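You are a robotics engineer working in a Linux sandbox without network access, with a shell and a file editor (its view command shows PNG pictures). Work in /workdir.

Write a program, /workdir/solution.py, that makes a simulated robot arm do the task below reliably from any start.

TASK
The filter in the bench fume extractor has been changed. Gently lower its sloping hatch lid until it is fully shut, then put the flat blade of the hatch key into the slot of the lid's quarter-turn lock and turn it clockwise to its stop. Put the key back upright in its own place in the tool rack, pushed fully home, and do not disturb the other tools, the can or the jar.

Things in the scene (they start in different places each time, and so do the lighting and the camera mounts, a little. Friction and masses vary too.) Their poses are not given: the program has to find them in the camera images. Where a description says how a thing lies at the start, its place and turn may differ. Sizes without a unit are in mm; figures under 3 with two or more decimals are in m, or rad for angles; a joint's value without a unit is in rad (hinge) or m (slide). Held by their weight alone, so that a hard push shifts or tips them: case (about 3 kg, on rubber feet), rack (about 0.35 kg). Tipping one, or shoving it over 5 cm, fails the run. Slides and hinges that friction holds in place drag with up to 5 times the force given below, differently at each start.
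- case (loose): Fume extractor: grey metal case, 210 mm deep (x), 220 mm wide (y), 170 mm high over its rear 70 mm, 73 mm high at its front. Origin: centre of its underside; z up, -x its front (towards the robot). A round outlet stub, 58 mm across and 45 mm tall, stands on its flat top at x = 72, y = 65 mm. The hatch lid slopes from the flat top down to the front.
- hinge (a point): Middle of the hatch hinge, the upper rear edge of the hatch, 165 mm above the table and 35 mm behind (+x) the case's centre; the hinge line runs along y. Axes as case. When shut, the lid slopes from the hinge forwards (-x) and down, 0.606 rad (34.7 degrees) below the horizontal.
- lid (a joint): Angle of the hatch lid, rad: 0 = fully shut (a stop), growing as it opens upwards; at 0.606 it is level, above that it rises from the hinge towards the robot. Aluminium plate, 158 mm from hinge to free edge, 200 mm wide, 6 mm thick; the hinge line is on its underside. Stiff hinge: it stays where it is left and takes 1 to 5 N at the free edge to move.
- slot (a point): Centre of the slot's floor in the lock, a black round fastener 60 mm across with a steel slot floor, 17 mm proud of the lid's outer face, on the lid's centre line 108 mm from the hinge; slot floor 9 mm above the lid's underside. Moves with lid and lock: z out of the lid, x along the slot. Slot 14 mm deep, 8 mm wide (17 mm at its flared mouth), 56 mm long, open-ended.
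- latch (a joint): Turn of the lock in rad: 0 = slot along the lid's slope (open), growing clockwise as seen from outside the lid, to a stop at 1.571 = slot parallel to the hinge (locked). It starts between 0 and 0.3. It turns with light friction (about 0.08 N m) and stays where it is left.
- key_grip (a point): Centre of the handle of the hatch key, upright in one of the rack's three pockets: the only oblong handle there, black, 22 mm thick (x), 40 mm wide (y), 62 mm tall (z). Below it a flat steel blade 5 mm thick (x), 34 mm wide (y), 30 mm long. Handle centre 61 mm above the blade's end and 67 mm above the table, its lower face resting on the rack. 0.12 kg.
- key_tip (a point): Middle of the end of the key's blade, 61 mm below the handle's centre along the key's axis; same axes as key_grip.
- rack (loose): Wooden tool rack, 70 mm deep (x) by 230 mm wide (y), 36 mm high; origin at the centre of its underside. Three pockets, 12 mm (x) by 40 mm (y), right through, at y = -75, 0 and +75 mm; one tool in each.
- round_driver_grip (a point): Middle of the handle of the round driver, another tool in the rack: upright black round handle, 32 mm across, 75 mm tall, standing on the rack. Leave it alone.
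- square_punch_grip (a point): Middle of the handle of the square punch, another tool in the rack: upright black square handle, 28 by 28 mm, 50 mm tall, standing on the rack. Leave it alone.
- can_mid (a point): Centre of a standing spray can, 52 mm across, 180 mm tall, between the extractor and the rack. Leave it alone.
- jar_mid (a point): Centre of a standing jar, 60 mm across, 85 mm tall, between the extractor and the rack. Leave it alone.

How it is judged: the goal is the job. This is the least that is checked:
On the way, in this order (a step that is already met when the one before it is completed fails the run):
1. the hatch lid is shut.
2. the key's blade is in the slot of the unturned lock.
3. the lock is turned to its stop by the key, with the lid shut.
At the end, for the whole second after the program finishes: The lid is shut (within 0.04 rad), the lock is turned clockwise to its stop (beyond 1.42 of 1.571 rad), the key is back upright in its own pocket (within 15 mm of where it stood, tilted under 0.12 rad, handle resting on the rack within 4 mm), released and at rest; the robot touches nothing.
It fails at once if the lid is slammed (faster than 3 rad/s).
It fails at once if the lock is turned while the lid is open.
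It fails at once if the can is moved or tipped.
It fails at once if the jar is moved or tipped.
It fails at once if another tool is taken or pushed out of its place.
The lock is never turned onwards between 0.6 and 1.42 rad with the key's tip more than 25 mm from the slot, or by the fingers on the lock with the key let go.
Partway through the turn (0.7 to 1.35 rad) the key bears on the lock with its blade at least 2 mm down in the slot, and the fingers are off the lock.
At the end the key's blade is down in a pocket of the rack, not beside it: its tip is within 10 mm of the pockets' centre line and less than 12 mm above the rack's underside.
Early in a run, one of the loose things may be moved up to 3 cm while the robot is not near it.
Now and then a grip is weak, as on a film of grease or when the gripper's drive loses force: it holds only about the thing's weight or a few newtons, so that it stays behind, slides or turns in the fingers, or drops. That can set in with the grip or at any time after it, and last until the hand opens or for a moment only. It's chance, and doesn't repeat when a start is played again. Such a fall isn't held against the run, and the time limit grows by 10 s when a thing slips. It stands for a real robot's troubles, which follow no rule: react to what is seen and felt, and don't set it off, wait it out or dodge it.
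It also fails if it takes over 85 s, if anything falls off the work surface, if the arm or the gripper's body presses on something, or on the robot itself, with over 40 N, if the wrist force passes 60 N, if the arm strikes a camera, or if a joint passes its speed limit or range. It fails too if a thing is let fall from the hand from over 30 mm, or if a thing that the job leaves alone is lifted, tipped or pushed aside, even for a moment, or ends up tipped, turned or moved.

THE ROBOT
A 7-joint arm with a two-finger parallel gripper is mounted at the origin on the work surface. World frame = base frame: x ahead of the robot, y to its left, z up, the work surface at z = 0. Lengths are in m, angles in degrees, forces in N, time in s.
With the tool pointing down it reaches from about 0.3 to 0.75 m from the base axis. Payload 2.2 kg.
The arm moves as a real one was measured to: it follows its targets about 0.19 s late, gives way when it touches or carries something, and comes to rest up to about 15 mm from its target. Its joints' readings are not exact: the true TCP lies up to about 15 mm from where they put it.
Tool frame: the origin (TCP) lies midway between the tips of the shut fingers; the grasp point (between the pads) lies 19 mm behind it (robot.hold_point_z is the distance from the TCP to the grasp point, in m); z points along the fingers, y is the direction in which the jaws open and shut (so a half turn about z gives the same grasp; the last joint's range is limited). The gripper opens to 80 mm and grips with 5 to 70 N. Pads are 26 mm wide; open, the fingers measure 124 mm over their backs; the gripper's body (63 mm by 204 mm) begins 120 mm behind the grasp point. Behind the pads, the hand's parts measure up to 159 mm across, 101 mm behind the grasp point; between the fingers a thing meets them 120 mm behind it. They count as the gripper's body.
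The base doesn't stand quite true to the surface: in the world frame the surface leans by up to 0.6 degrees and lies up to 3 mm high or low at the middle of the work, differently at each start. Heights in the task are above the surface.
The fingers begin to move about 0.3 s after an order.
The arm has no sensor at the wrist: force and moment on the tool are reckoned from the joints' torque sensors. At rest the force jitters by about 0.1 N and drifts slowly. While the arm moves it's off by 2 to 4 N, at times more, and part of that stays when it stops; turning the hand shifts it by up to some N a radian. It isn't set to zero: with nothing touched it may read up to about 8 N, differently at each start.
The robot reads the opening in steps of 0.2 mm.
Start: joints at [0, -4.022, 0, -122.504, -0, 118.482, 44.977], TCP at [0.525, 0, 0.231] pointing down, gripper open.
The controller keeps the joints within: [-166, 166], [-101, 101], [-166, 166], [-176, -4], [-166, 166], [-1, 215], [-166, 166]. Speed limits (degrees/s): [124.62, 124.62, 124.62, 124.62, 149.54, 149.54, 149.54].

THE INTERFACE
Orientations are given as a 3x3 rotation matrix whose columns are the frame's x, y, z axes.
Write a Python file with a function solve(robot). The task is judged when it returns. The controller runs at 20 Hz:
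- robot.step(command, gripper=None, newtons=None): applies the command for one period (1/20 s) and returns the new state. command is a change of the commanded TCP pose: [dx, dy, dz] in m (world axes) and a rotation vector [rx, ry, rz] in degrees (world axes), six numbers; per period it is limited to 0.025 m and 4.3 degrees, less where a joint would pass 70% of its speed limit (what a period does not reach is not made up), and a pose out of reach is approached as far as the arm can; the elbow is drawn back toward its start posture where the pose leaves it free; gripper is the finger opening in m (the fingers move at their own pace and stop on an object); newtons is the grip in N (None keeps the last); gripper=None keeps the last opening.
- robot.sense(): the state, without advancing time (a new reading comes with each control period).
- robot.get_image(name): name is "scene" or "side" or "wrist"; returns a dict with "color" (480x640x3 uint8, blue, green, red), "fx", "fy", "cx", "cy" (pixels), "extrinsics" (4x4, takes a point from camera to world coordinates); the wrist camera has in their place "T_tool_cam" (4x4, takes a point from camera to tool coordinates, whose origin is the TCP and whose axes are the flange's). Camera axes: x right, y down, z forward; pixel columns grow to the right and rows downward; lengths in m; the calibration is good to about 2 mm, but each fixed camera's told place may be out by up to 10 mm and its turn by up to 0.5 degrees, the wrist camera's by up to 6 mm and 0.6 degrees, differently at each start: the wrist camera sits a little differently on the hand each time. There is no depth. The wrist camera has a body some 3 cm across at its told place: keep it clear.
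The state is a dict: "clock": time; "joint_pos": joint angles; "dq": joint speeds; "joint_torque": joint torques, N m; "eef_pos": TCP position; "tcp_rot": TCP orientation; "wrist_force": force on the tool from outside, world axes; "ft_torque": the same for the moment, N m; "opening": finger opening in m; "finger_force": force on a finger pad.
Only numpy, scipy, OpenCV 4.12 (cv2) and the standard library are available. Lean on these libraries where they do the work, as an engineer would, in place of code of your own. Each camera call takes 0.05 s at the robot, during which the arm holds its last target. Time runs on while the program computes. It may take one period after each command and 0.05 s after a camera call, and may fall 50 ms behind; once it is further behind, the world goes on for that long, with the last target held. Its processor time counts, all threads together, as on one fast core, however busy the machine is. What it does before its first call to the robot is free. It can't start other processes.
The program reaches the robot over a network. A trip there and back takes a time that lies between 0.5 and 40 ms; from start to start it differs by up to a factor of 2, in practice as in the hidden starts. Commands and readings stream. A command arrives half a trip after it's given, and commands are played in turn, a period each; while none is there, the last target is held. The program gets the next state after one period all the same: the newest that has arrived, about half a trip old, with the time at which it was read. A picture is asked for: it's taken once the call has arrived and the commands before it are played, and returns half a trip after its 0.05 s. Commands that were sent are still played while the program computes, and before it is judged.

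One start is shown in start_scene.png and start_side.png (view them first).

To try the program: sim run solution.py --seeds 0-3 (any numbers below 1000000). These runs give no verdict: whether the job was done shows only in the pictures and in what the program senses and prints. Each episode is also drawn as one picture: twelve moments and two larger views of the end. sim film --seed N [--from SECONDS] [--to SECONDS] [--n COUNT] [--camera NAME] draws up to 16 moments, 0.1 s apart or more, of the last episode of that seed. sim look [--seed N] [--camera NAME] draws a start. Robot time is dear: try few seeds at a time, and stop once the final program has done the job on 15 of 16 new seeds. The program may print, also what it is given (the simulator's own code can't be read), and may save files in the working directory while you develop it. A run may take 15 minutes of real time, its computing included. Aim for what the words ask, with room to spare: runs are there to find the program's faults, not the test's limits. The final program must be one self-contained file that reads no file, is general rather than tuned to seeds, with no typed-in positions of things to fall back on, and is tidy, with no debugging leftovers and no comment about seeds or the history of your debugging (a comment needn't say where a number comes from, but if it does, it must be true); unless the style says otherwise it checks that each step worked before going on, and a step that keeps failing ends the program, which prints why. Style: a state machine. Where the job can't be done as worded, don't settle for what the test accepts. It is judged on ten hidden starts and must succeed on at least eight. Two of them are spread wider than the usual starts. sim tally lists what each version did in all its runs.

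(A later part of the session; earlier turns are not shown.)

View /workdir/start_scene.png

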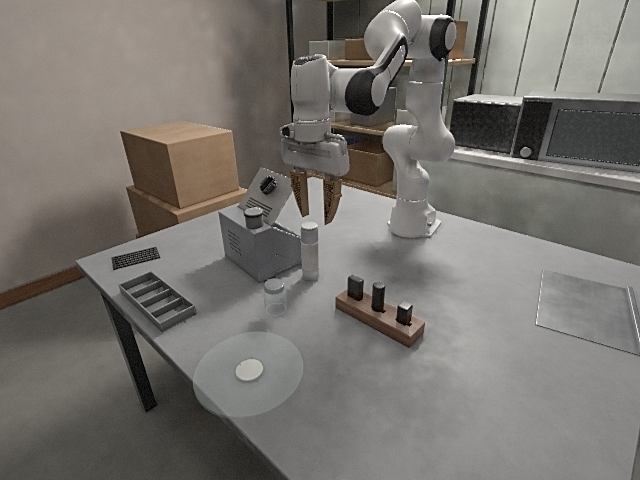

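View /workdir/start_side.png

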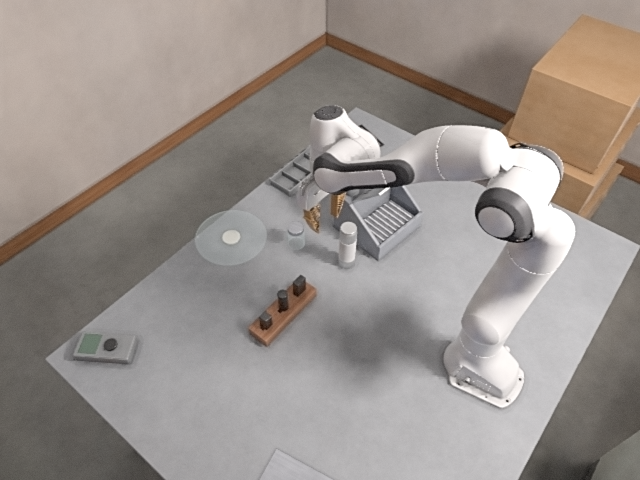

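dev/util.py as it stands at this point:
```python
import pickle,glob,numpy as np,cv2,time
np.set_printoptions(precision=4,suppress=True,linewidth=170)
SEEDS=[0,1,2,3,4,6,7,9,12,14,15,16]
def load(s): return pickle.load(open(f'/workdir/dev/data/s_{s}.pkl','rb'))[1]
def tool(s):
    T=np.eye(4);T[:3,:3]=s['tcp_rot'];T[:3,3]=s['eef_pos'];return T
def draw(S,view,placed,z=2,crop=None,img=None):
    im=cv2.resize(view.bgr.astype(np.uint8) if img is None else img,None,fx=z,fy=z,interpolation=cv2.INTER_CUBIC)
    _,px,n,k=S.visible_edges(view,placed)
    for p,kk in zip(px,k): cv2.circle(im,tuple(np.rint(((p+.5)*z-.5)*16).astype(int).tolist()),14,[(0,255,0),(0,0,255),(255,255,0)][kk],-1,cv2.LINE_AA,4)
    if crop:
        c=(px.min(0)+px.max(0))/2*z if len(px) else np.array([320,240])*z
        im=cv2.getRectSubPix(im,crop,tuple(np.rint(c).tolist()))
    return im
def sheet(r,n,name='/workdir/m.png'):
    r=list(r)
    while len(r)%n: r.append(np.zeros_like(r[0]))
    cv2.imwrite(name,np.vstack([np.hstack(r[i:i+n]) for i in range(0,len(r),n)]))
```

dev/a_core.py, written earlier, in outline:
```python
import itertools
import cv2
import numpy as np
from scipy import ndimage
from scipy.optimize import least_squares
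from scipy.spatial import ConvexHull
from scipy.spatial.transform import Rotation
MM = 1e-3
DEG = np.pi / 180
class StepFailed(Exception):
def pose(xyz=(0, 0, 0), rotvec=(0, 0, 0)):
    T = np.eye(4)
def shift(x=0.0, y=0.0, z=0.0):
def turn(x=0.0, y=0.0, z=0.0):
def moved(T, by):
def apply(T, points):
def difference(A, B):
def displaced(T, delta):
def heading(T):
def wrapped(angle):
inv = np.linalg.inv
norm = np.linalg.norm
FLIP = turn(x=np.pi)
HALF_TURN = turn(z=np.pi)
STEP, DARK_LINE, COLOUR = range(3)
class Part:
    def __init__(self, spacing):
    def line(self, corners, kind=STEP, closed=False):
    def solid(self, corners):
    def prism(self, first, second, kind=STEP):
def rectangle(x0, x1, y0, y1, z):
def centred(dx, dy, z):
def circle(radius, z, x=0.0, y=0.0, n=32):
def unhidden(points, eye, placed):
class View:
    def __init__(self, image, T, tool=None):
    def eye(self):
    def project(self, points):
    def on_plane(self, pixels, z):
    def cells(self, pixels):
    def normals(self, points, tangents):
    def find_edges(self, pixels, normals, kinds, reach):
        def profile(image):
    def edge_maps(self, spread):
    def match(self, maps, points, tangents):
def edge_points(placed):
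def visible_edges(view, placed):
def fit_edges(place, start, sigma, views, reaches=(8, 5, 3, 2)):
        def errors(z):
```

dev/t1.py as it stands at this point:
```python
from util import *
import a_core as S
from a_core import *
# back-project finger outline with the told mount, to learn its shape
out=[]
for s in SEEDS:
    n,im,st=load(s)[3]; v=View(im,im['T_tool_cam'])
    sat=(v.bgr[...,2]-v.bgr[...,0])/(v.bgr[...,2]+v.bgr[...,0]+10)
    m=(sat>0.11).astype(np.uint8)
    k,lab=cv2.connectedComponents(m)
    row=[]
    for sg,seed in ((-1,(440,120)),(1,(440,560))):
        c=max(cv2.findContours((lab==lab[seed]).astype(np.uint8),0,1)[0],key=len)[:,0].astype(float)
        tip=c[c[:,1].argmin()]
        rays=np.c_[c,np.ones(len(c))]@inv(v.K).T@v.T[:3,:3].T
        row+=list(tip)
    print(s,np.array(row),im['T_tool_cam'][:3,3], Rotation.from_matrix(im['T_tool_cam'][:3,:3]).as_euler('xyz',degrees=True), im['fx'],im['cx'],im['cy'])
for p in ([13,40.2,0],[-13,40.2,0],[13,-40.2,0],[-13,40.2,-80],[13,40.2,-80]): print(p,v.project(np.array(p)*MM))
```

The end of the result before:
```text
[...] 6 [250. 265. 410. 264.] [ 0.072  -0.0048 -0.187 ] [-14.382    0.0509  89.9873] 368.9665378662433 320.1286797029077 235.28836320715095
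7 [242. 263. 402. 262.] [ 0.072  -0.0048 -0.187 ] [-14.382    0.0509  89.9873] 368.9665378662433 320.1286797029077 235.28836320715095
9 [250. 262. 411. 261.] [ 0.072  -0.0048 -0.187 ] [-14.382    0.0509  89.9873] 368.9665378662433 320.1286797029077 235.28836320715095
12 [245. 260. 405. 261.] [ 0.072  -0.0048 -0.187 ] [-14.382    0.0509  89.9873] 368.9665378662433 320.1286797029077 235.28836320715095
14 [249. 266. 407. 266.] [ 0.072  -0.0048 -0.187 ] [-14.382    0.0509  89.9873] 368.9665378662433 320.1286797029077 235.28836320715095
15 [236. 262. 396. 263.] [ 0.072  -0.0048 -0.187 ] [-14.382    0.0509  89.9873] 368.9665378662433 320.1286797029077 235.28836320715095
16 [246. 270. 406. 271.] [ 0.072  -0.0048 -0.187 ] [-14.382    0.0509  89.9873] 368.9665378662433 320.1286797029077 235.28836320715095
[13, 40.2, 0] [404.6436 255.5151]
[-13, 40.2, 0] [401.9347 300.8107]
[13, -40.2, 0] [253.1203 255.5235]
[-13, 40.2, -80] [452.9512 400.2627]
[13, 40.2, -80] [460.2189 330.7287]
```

```bash
cd /workdir/dev; cat > t1.py <<'E'
from util import *
import a_core as S
from a_core import *
class P2(Part):
    def line(s,c,kind=STEP):
        c=np.array(c,float)
        for a,b in zip(c[:-1],c[1:]):
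            n=14; al=(np.arange(n)[:,None]+1)/(n+1)
            s.points=np.vstack([s.points,(a+al*(b-a))*MM]); s.tangents=np.vstack([s.tangents,np.tile((b-a)/norm(b-a),(n,1))]); s.kinds=np.r_[s.kinds,[kind]*n]
        return s
def fingers(q):
    za,xa,xb,wo,xc,dy,yaw,roll=q; p=P2(3); g=40.2
    for sg in(1,-1):
        p.line([(xa,sg*(g+wo),-50),(xa,sg*(g+2),za)],COLOUR); p.line([(xa,sg*g,za),(xb,sg*g,za),(xc,sg*g,-90)],COLOUR)
    return [(p,shift(y=dy*MM)@turn(x=roll*DEG,z=yaw*DEG))]
r=[];Q=[]
for s in SEEDS:
    n,im,st=load(s)[3]; v=View(im,im['T_tool_cam'])
    q,sup=fit_edges(fingers,[-6,11,-12,19,-13,0,0,0],[6,4,4,6,5,6,1,1],[v],(20,10,5,3,2))
    print(s,q,sup,st['opening']); Q.append(q)
    r.append(draw(S,v,fingers(q),2,(640,400)))
print(np.mean(Q,0),np.std(Q,0)); sheet(r,3)
E
python3 t1.py
```

View /workdir/m.png

```text
0 [ -3.9944   8.9239 -16.7841  21.9248 -17.0147   0.738   -0.0157   0.5073] 0.9523809523809523 0.0804
1 [ -3.6391   9.6331 -16.0514  22.227  -15.9238  -5.0502  -0.3734  -0.0194] 0.9642857142857143 0.0804
2 [ -1.9026   7.9158 -17.5468  22.6486 -17.8348   0.3219   0.3856  -0.1458] 0.9642857142857143 0.0804
3 [ -4.8432  12.0781 -13.3429  22.7961 -13.2875  -0.7277   0.2903   0.4163] 1.0 0.0804
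4 [  1.584   13.5241 -13.7024  24.4415 -13.0815  -0.6606  -0.2065   0.0376] 0.9761904761904762 0.0804
6 [ -7.2924  11.4789 -14.6741  21.4081 -13.8031   0.8582  -0.2504   0.0462] 0.9880952380952381 0.0804
7 [ -3.9671  11.6382 -13.8021  23.1774 -13.4988  -2.2341   0.0277   0.1348] 0.9523809523809523 0.0804
9 [ -4.0614  12.584  -13.4259  21.1944 -13.6132   1.7259   0.0219  -0.1166] 0.9761904761904762 0.0804
12 [ -6.1698  13.5937 -11.7098  21.6759 -11.5478  -1.4645  -0.0009   0.1599] 0.9880952380952381 0.0804
14 [ -3.763    9.6975 -15.8576  22.1485 -16.0487   0.4729  -0.059    0.1382] 0.9642857142857143 0.0804
15 [ -6.2644  12.0859 -13.2945  22.8163 -12.4472  -6.3357  -0.1941   0.0002] 1.0 0.0804
16 [ -5.8296   8.8617 -16.8653  21.235  -16.8793  -1.4871   0.1364  -0.2232] 0.9642857142857143 0.0804
[ -4.1786  11.0013 -14.7547  22.3078 -14.5817  -1.1536  -0.0198   0.0779] [2.2384 1.8382 1.7428 0.8991 1.9608 2.3198 0.211  0.206 ]
```

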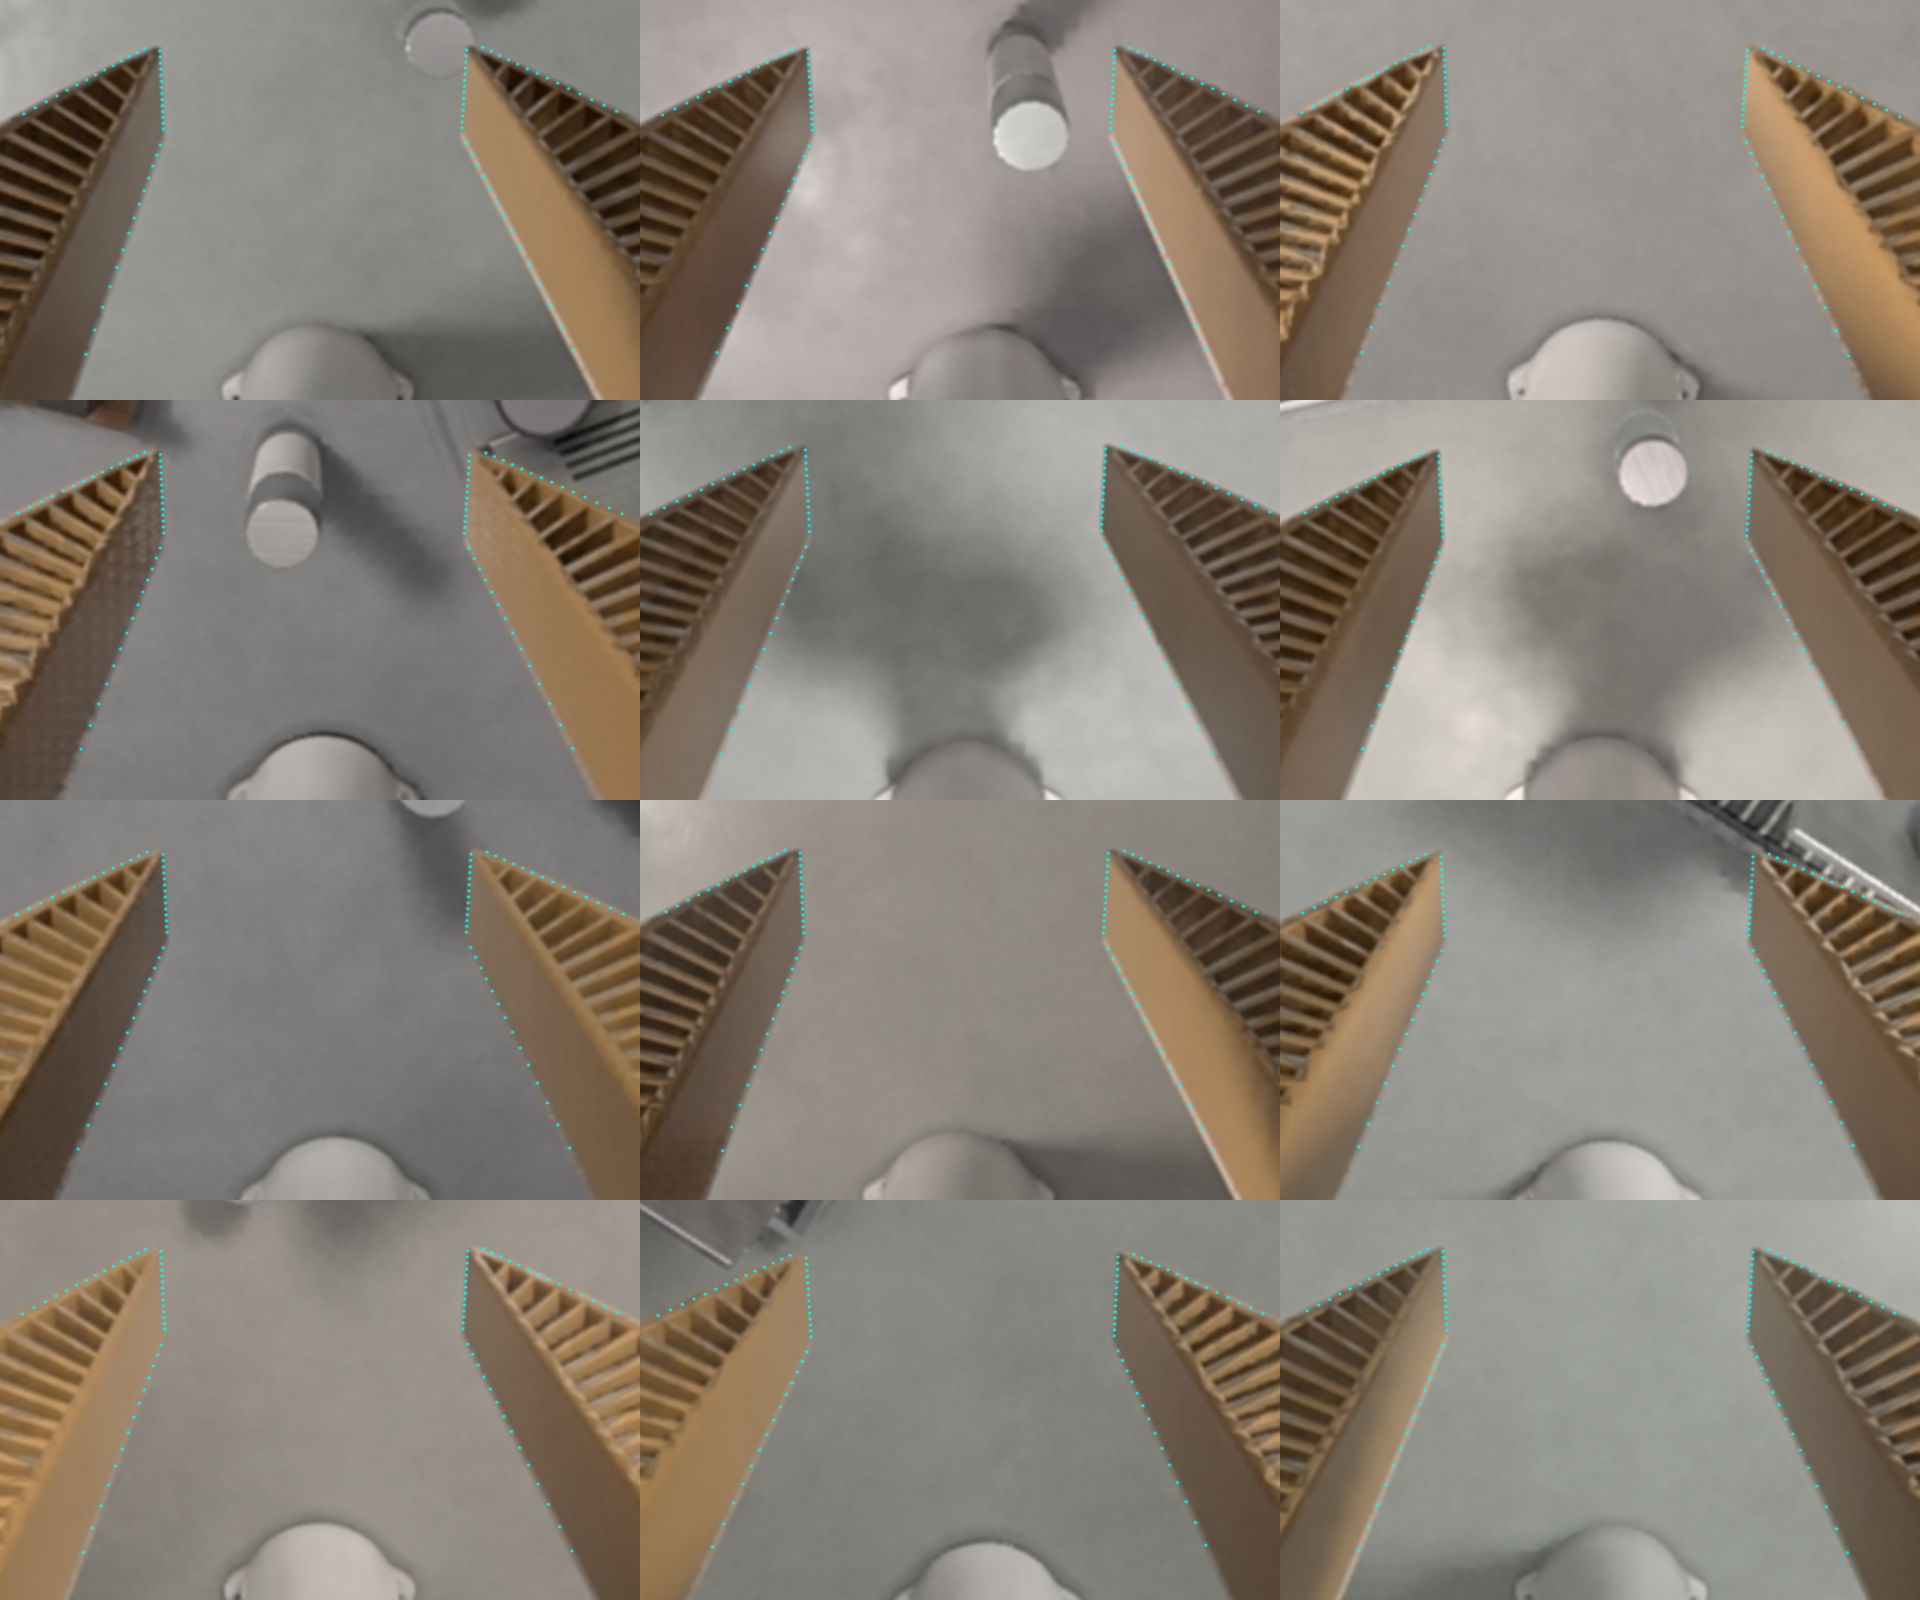

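```bash
cd /workdir/dev; cat > b_scene.py <<'E'
from a_core import *  #DEV


# ---------------------------------------------------------------- the hand

def finger_outline():
    """The outline of the fully open fingers as the wrist camera sees it, in the tool frame."""
    part = Part(2.5)
    for s in (1, -1):
        part.line([(12.9, s * 62.5, -48), (12.9, s * 43.4, -5)], COLOUR)
        part.line([(10, s * 40.2, -2), (-11, s * 40.2, -2)], COLOUR)
        part.line([(-12.9, s * 40.2, -5), (-12.8, s * 40.2, -88)], COLOUR)
    return part


def calibrate_mount(image):
    """The wrist camera's pose on the hand, corrected by where it sees the open fingers."""
    view, fingers = View(image, image["T_tool_cam"]), finger_outline()

    def error(p):
        return view.T @ pose(p[:3], p[3:]) @ inv(view.T)

    p, support = fit_edges(lambda p: [(fingers, error(p))], np.zeros(6),
                           [5 * MM] * 3 + [0.3 * DEG] * 3, [view], (22, 10, 5, 3, 2))
    if support < 0.6:
        raise StepFailed("the wrist camera does not make out the fingers")
    return inv(error(p)) @ view.T


def mask_hand(view, opening):
    """Strike the fingers from the usable part of a wrist view."""
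    for s in (1, -1):
        inner = opening / MM / 2 - 1.5
        corners = [(x, s * (inner + y), z) for x in (-15, 15)
                   for y, z in ((0, 1), (5, 1), (26, -48), (36, -80), (34, -140), (0, -140))]
        pixels = view.project(apply(view.tool, np.array(corners) * MM))
        cv2.fillConvexPoly(view.free, cv2.convexHull(pixels.astype(np.int32)), 0)


# ---------------------------------------------------------------- the extractor

SLOPE = 0.606
HINGE = (35 * MM, 0, 165 * MM)
STUB_TOP = np.array([72, 65, 215]) * MM


def body_model(spacing):
    profile = [(105, 0), (105, 170), (35, 170), (-105, 73), (-105, 0)]
    part = Part(spacing).prism(*([(x, y, z) for x, z in profile] for y in (-110, 110)))
    part.solids = []
    part.solid([(x, y, z) for x, z in profile[:2] + [(35, 170), (35, 0)] for y in (-110, 110)])
    part.solid([(x, y, z) for x, z in ((35, 0), (35, 164), (-105, 67), (-105, 0)) for y in (-110, 110)])
    part.line(circle(STUB_R, 215, 72, 65, 24), DARK_LINE, closed=True)
    return part.solid(np.vstack([circle(26, z, 72, 65, 8) for z in (170, 214)]))


def lid_model(spacing):
    """In the lid's frame: origin at the hinge, x up the slope, z out of the lid."""
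    part = Part(spacing).line(rectangle(-158, 0, -100, 100, 6)[[1, 0, 3, 2]])
    part.solid(np.vstack([rectangle(-158, 0, -100, 100, z) for z in (0, 6)]))
    for x in VENTS:
        part.line([(x, -58, 6.3), (x, 58, 6.3)], DARK_LINE)
    return part.solid(np.vstack([circle(31, z, -108, 0, 10) for z in (6, 23)]))


STUB_R = 29
VENTS = (-22, -32, -42, -52)
BODY, LID = body_model(7), lid_model(6)


def standing(p):
    """Pose of a thing on the table from x, y, z, two small tilts and its heading."""
    return pose(p[:3], (p[3], p[4], 0)) @ turn(z=p[5])


def lid_frame(case, angle):
    return case @ pose(HINGE, (0, angle - SLOPE, 0))


def place_case(p):
    """p: the six numbers of standing(), then the lid's angle."""
    return [(BODY, standing(p)), (LID, lid_frame(standing(p), p[6]))]


def stub_candidates(view, count):
    """The places where the view best shows a dark ring like the outlet stub's rim."""
    size, cell = 480, 2 * MM
    corner = np.array([view.eye[0], view.eye[1], 0]) - size * cell / 2
    square = np.float32([(0, 0), (size, 0), (size, size), (0, size)])
    world = np.c_[corner[:2] + square * cell, np.full(4, STUB_TOP[2])]
    H = cv2.getPerspectiveTransform(square, view.project(world).astype(np.float32))
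    flat = cv2.warpPerspective(view.log, H, (size, size), flags=cv2.WARP_INVERSE_MAP | cv2.INTER_LINEAR)
    free = cv2.warpPerspective(view.free, H, (size, size), flags=cv2.WARP_INVERSE_MAP)
    dark = np.minimum(cv2.morphologyEx(flat, cv2.MORPH_BLACKHAT, np.ones((5, 5))), 0.15) * free
    radius = np.hypot(*np.mgrid[-20:21, -20:21]) * cell / MM
    rim, face = np.abs(radius - STUB_R) < 2.2, radius < STUB_R - 6
    score = cv2.filter2D(dark, -1, rim / rim.sum() - face / face.sum())
    peaks = np.argwhere((score == cv2.dilate(score, np.ones((15, 15)))) & (score > 0))
    peaks = peaks[np.argsort(-score[tuple(peaks.T)])[:count]]
    return corner[:2] + peaks[:, ::-1] * cell


def search_case(wrist, fixed):
    """Find the extractor and its lid's angle with no prior but that it faces the robot's side."""
    views = wrist + fixed
    maps = [view.edge_maps(7) for view in views]
    body, lid = body_model(22), lid_model(18)
    angles = np.arange(0, 2.15, 0.07)
    hinged = [lid_frame(np.eye(4), a) for a in angles]
    lid_points = np.array([apply(T, lid.points) for T in hinged])
    lid_tangents = np.array([lid.tangents @ T[:3, :3].T for T in hinged])
    guesses = []
    for stub in np.vstack([stub_candidates(view, 3) for view in wrist]):
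        scored = []
        for yaw in np.arange(-80, 81, 4) * DEG:
            p = np.r_[stub - apply(turn(z=yaw), STUB_TOP)[:2], 0, 0, 0, yaw]
            T = standing(p)
            score = sum(view.match(m, apply(T, body.points), body.tangents @ T[:3, :3].T)
                        + view.match(m, apply(T, lid_points), lid_tangents @ T[:3, :3].T)
                        for view, m in zip(views, maps))
            scored.append((score.max(), np.r_[p, angles[score.argmax()]]))
        guesses.append(max(scored, key=lambda g: g[0]))
    return max(guesses, key=lambda g: g[0])[1]


def fit_case(p, views, reaches=(8, 4, 2, 2), lid_sigma=0.1):
    return fit_edges(place_case, p, [10 * MM] * 3 + [0.6 * DEG] * 2 + [4 * DEG, lid_sigma], views, reaches)
E
cat >> util.py <<'E'
def views(S,shots):
    mount=S.calibrate_mount(next(im for n,im,st in shots if n=='wrist')); out=[]
    for n,im,st in shots:
        if n=='wrist':
            v=S.View(im,tool(st)@mount,tool(st)); S.mask_hand(v,st['opening'])
        else: v=S.View(im,im['extrinsics'])
        v.state=st; v.raw=im['color']; out.append(v)
    return out,mount
E
cat > t2.py <<'E'
from util import *
import b_scene as S
from b_scene import *
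r=[];r2=[]
for s in SEEDS:
    sh=load(s); V,mount=views(S,sh); t=time.time()
    p0=search_case([V[3],V[6]],[V[4],V[5]]); t1=time.time()
    p,sup=fit_case(p0,[V[6]])
    print(s,p0[[0,1,5,6]],p,round(sup,2),round(t1-t,2),round(time.time()-t1,2))
    r.append(draw(S,V[6],place_case(p),2,(640,480),V[6].raw*V[6].free[...,None]))
    T=lid_frame(standing(p),p[6])
    g=np.stack(np.meshgrid(np.arange(-170,10,.5),np.arange(-110,110,.5),[6]),-1)[:,:,0]*MM
    r2.append(cv2.remap(V[6].raw,V[6].project(apply(T,g)).astype(np.float32),None,cv2.INTER_CUBIC))
sheet(r,3); sheet(r2,4,'/workdir/m2.png')
E
python3 t2.py
```

View /workdir/m.png

View /workdir/m2.png

```text
0 [ 0.6446 -0.2721  0.4189  1.19  ] [ 0.6481 -0.2807  0.0018  0.0007 -0.0002  0.4047  1.1618] 0.31 0.85 0.07
1 [0.6186 0.2974 0.4887 1.4   ] [ 0.6229  0.3005 -0.0114 -0.0018 -0.0039  0.5137  1.3485] 0.36 0.75 0.08
2 [ 0.5915  0.2127 -0.3491  1.68  ] [ 0.5947  0.2083  0.0039 -0.0068 -0.0077 -0.3253  1.6947] 0.84 0.77 0.05
3 [ 0.4317 -0.2321  0.3491  1.4   ] [ 0.4326 -0.2338  0.004   0.0001  0.0025  0.3803  1.3951] 0.7 0.68 0.04
4 [ 0.5641  0.3325 -0.1396  0.21  ] [ 0.5664  0.3326 -0.0076 -0.003   0.002  -0.1091  0.2624] 0.43 0.69 0.05
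6 [0.5143 0.2052 0.2094 1.54  ] [0.5174 0.2038 0.0022 0.0008 0.0003 0.2049 1.5047] 0.17 0.73 0.06
7 [ 0.4569 -0.3765 -0.6283  1.47  ] [ 0.456  -0.3777 -0.0001 -0.0134  0.0065 -0.6544  1.4992] 0.86 0.72 0.05
9 [ 0.5268 -0.3422 -0.3491  1.61  ] [ 0.52   -0.3432  0.0042 -0.0106  0.0015 -0.3078  1.6964] 0.63 0.66 0.06
12 [ 0.4553 -0.2092 -0.5585  1.54  ] [ 0.4506 -0.2091 -0.0051 -0.0003 -0.002  -0.5635  1.6546] 0.46 0.52 0.04
14 [ 0.6338 -0.1425  0.6981  2.1   ] [ 0.6388 -0.1417  0.0005 -0.0002  0.0006  0.6702  2.0924] 0.3 0.6 0.05
15 [ 0.5439  0.1668 -0.6283  1.54  ] [ 0.5464  0.1644 -0.0013 -0.0044 -0.0033 -0.6114  1.5108] 0.59 0.72 0.06
16 [ 0.6536 -0.1828  0.2094  1.4   ] [ 0.6542 -0.1852  0.0018 -0.0088 -0.0037  0.2048  1.4212] 0.69 0.74 0.06
```

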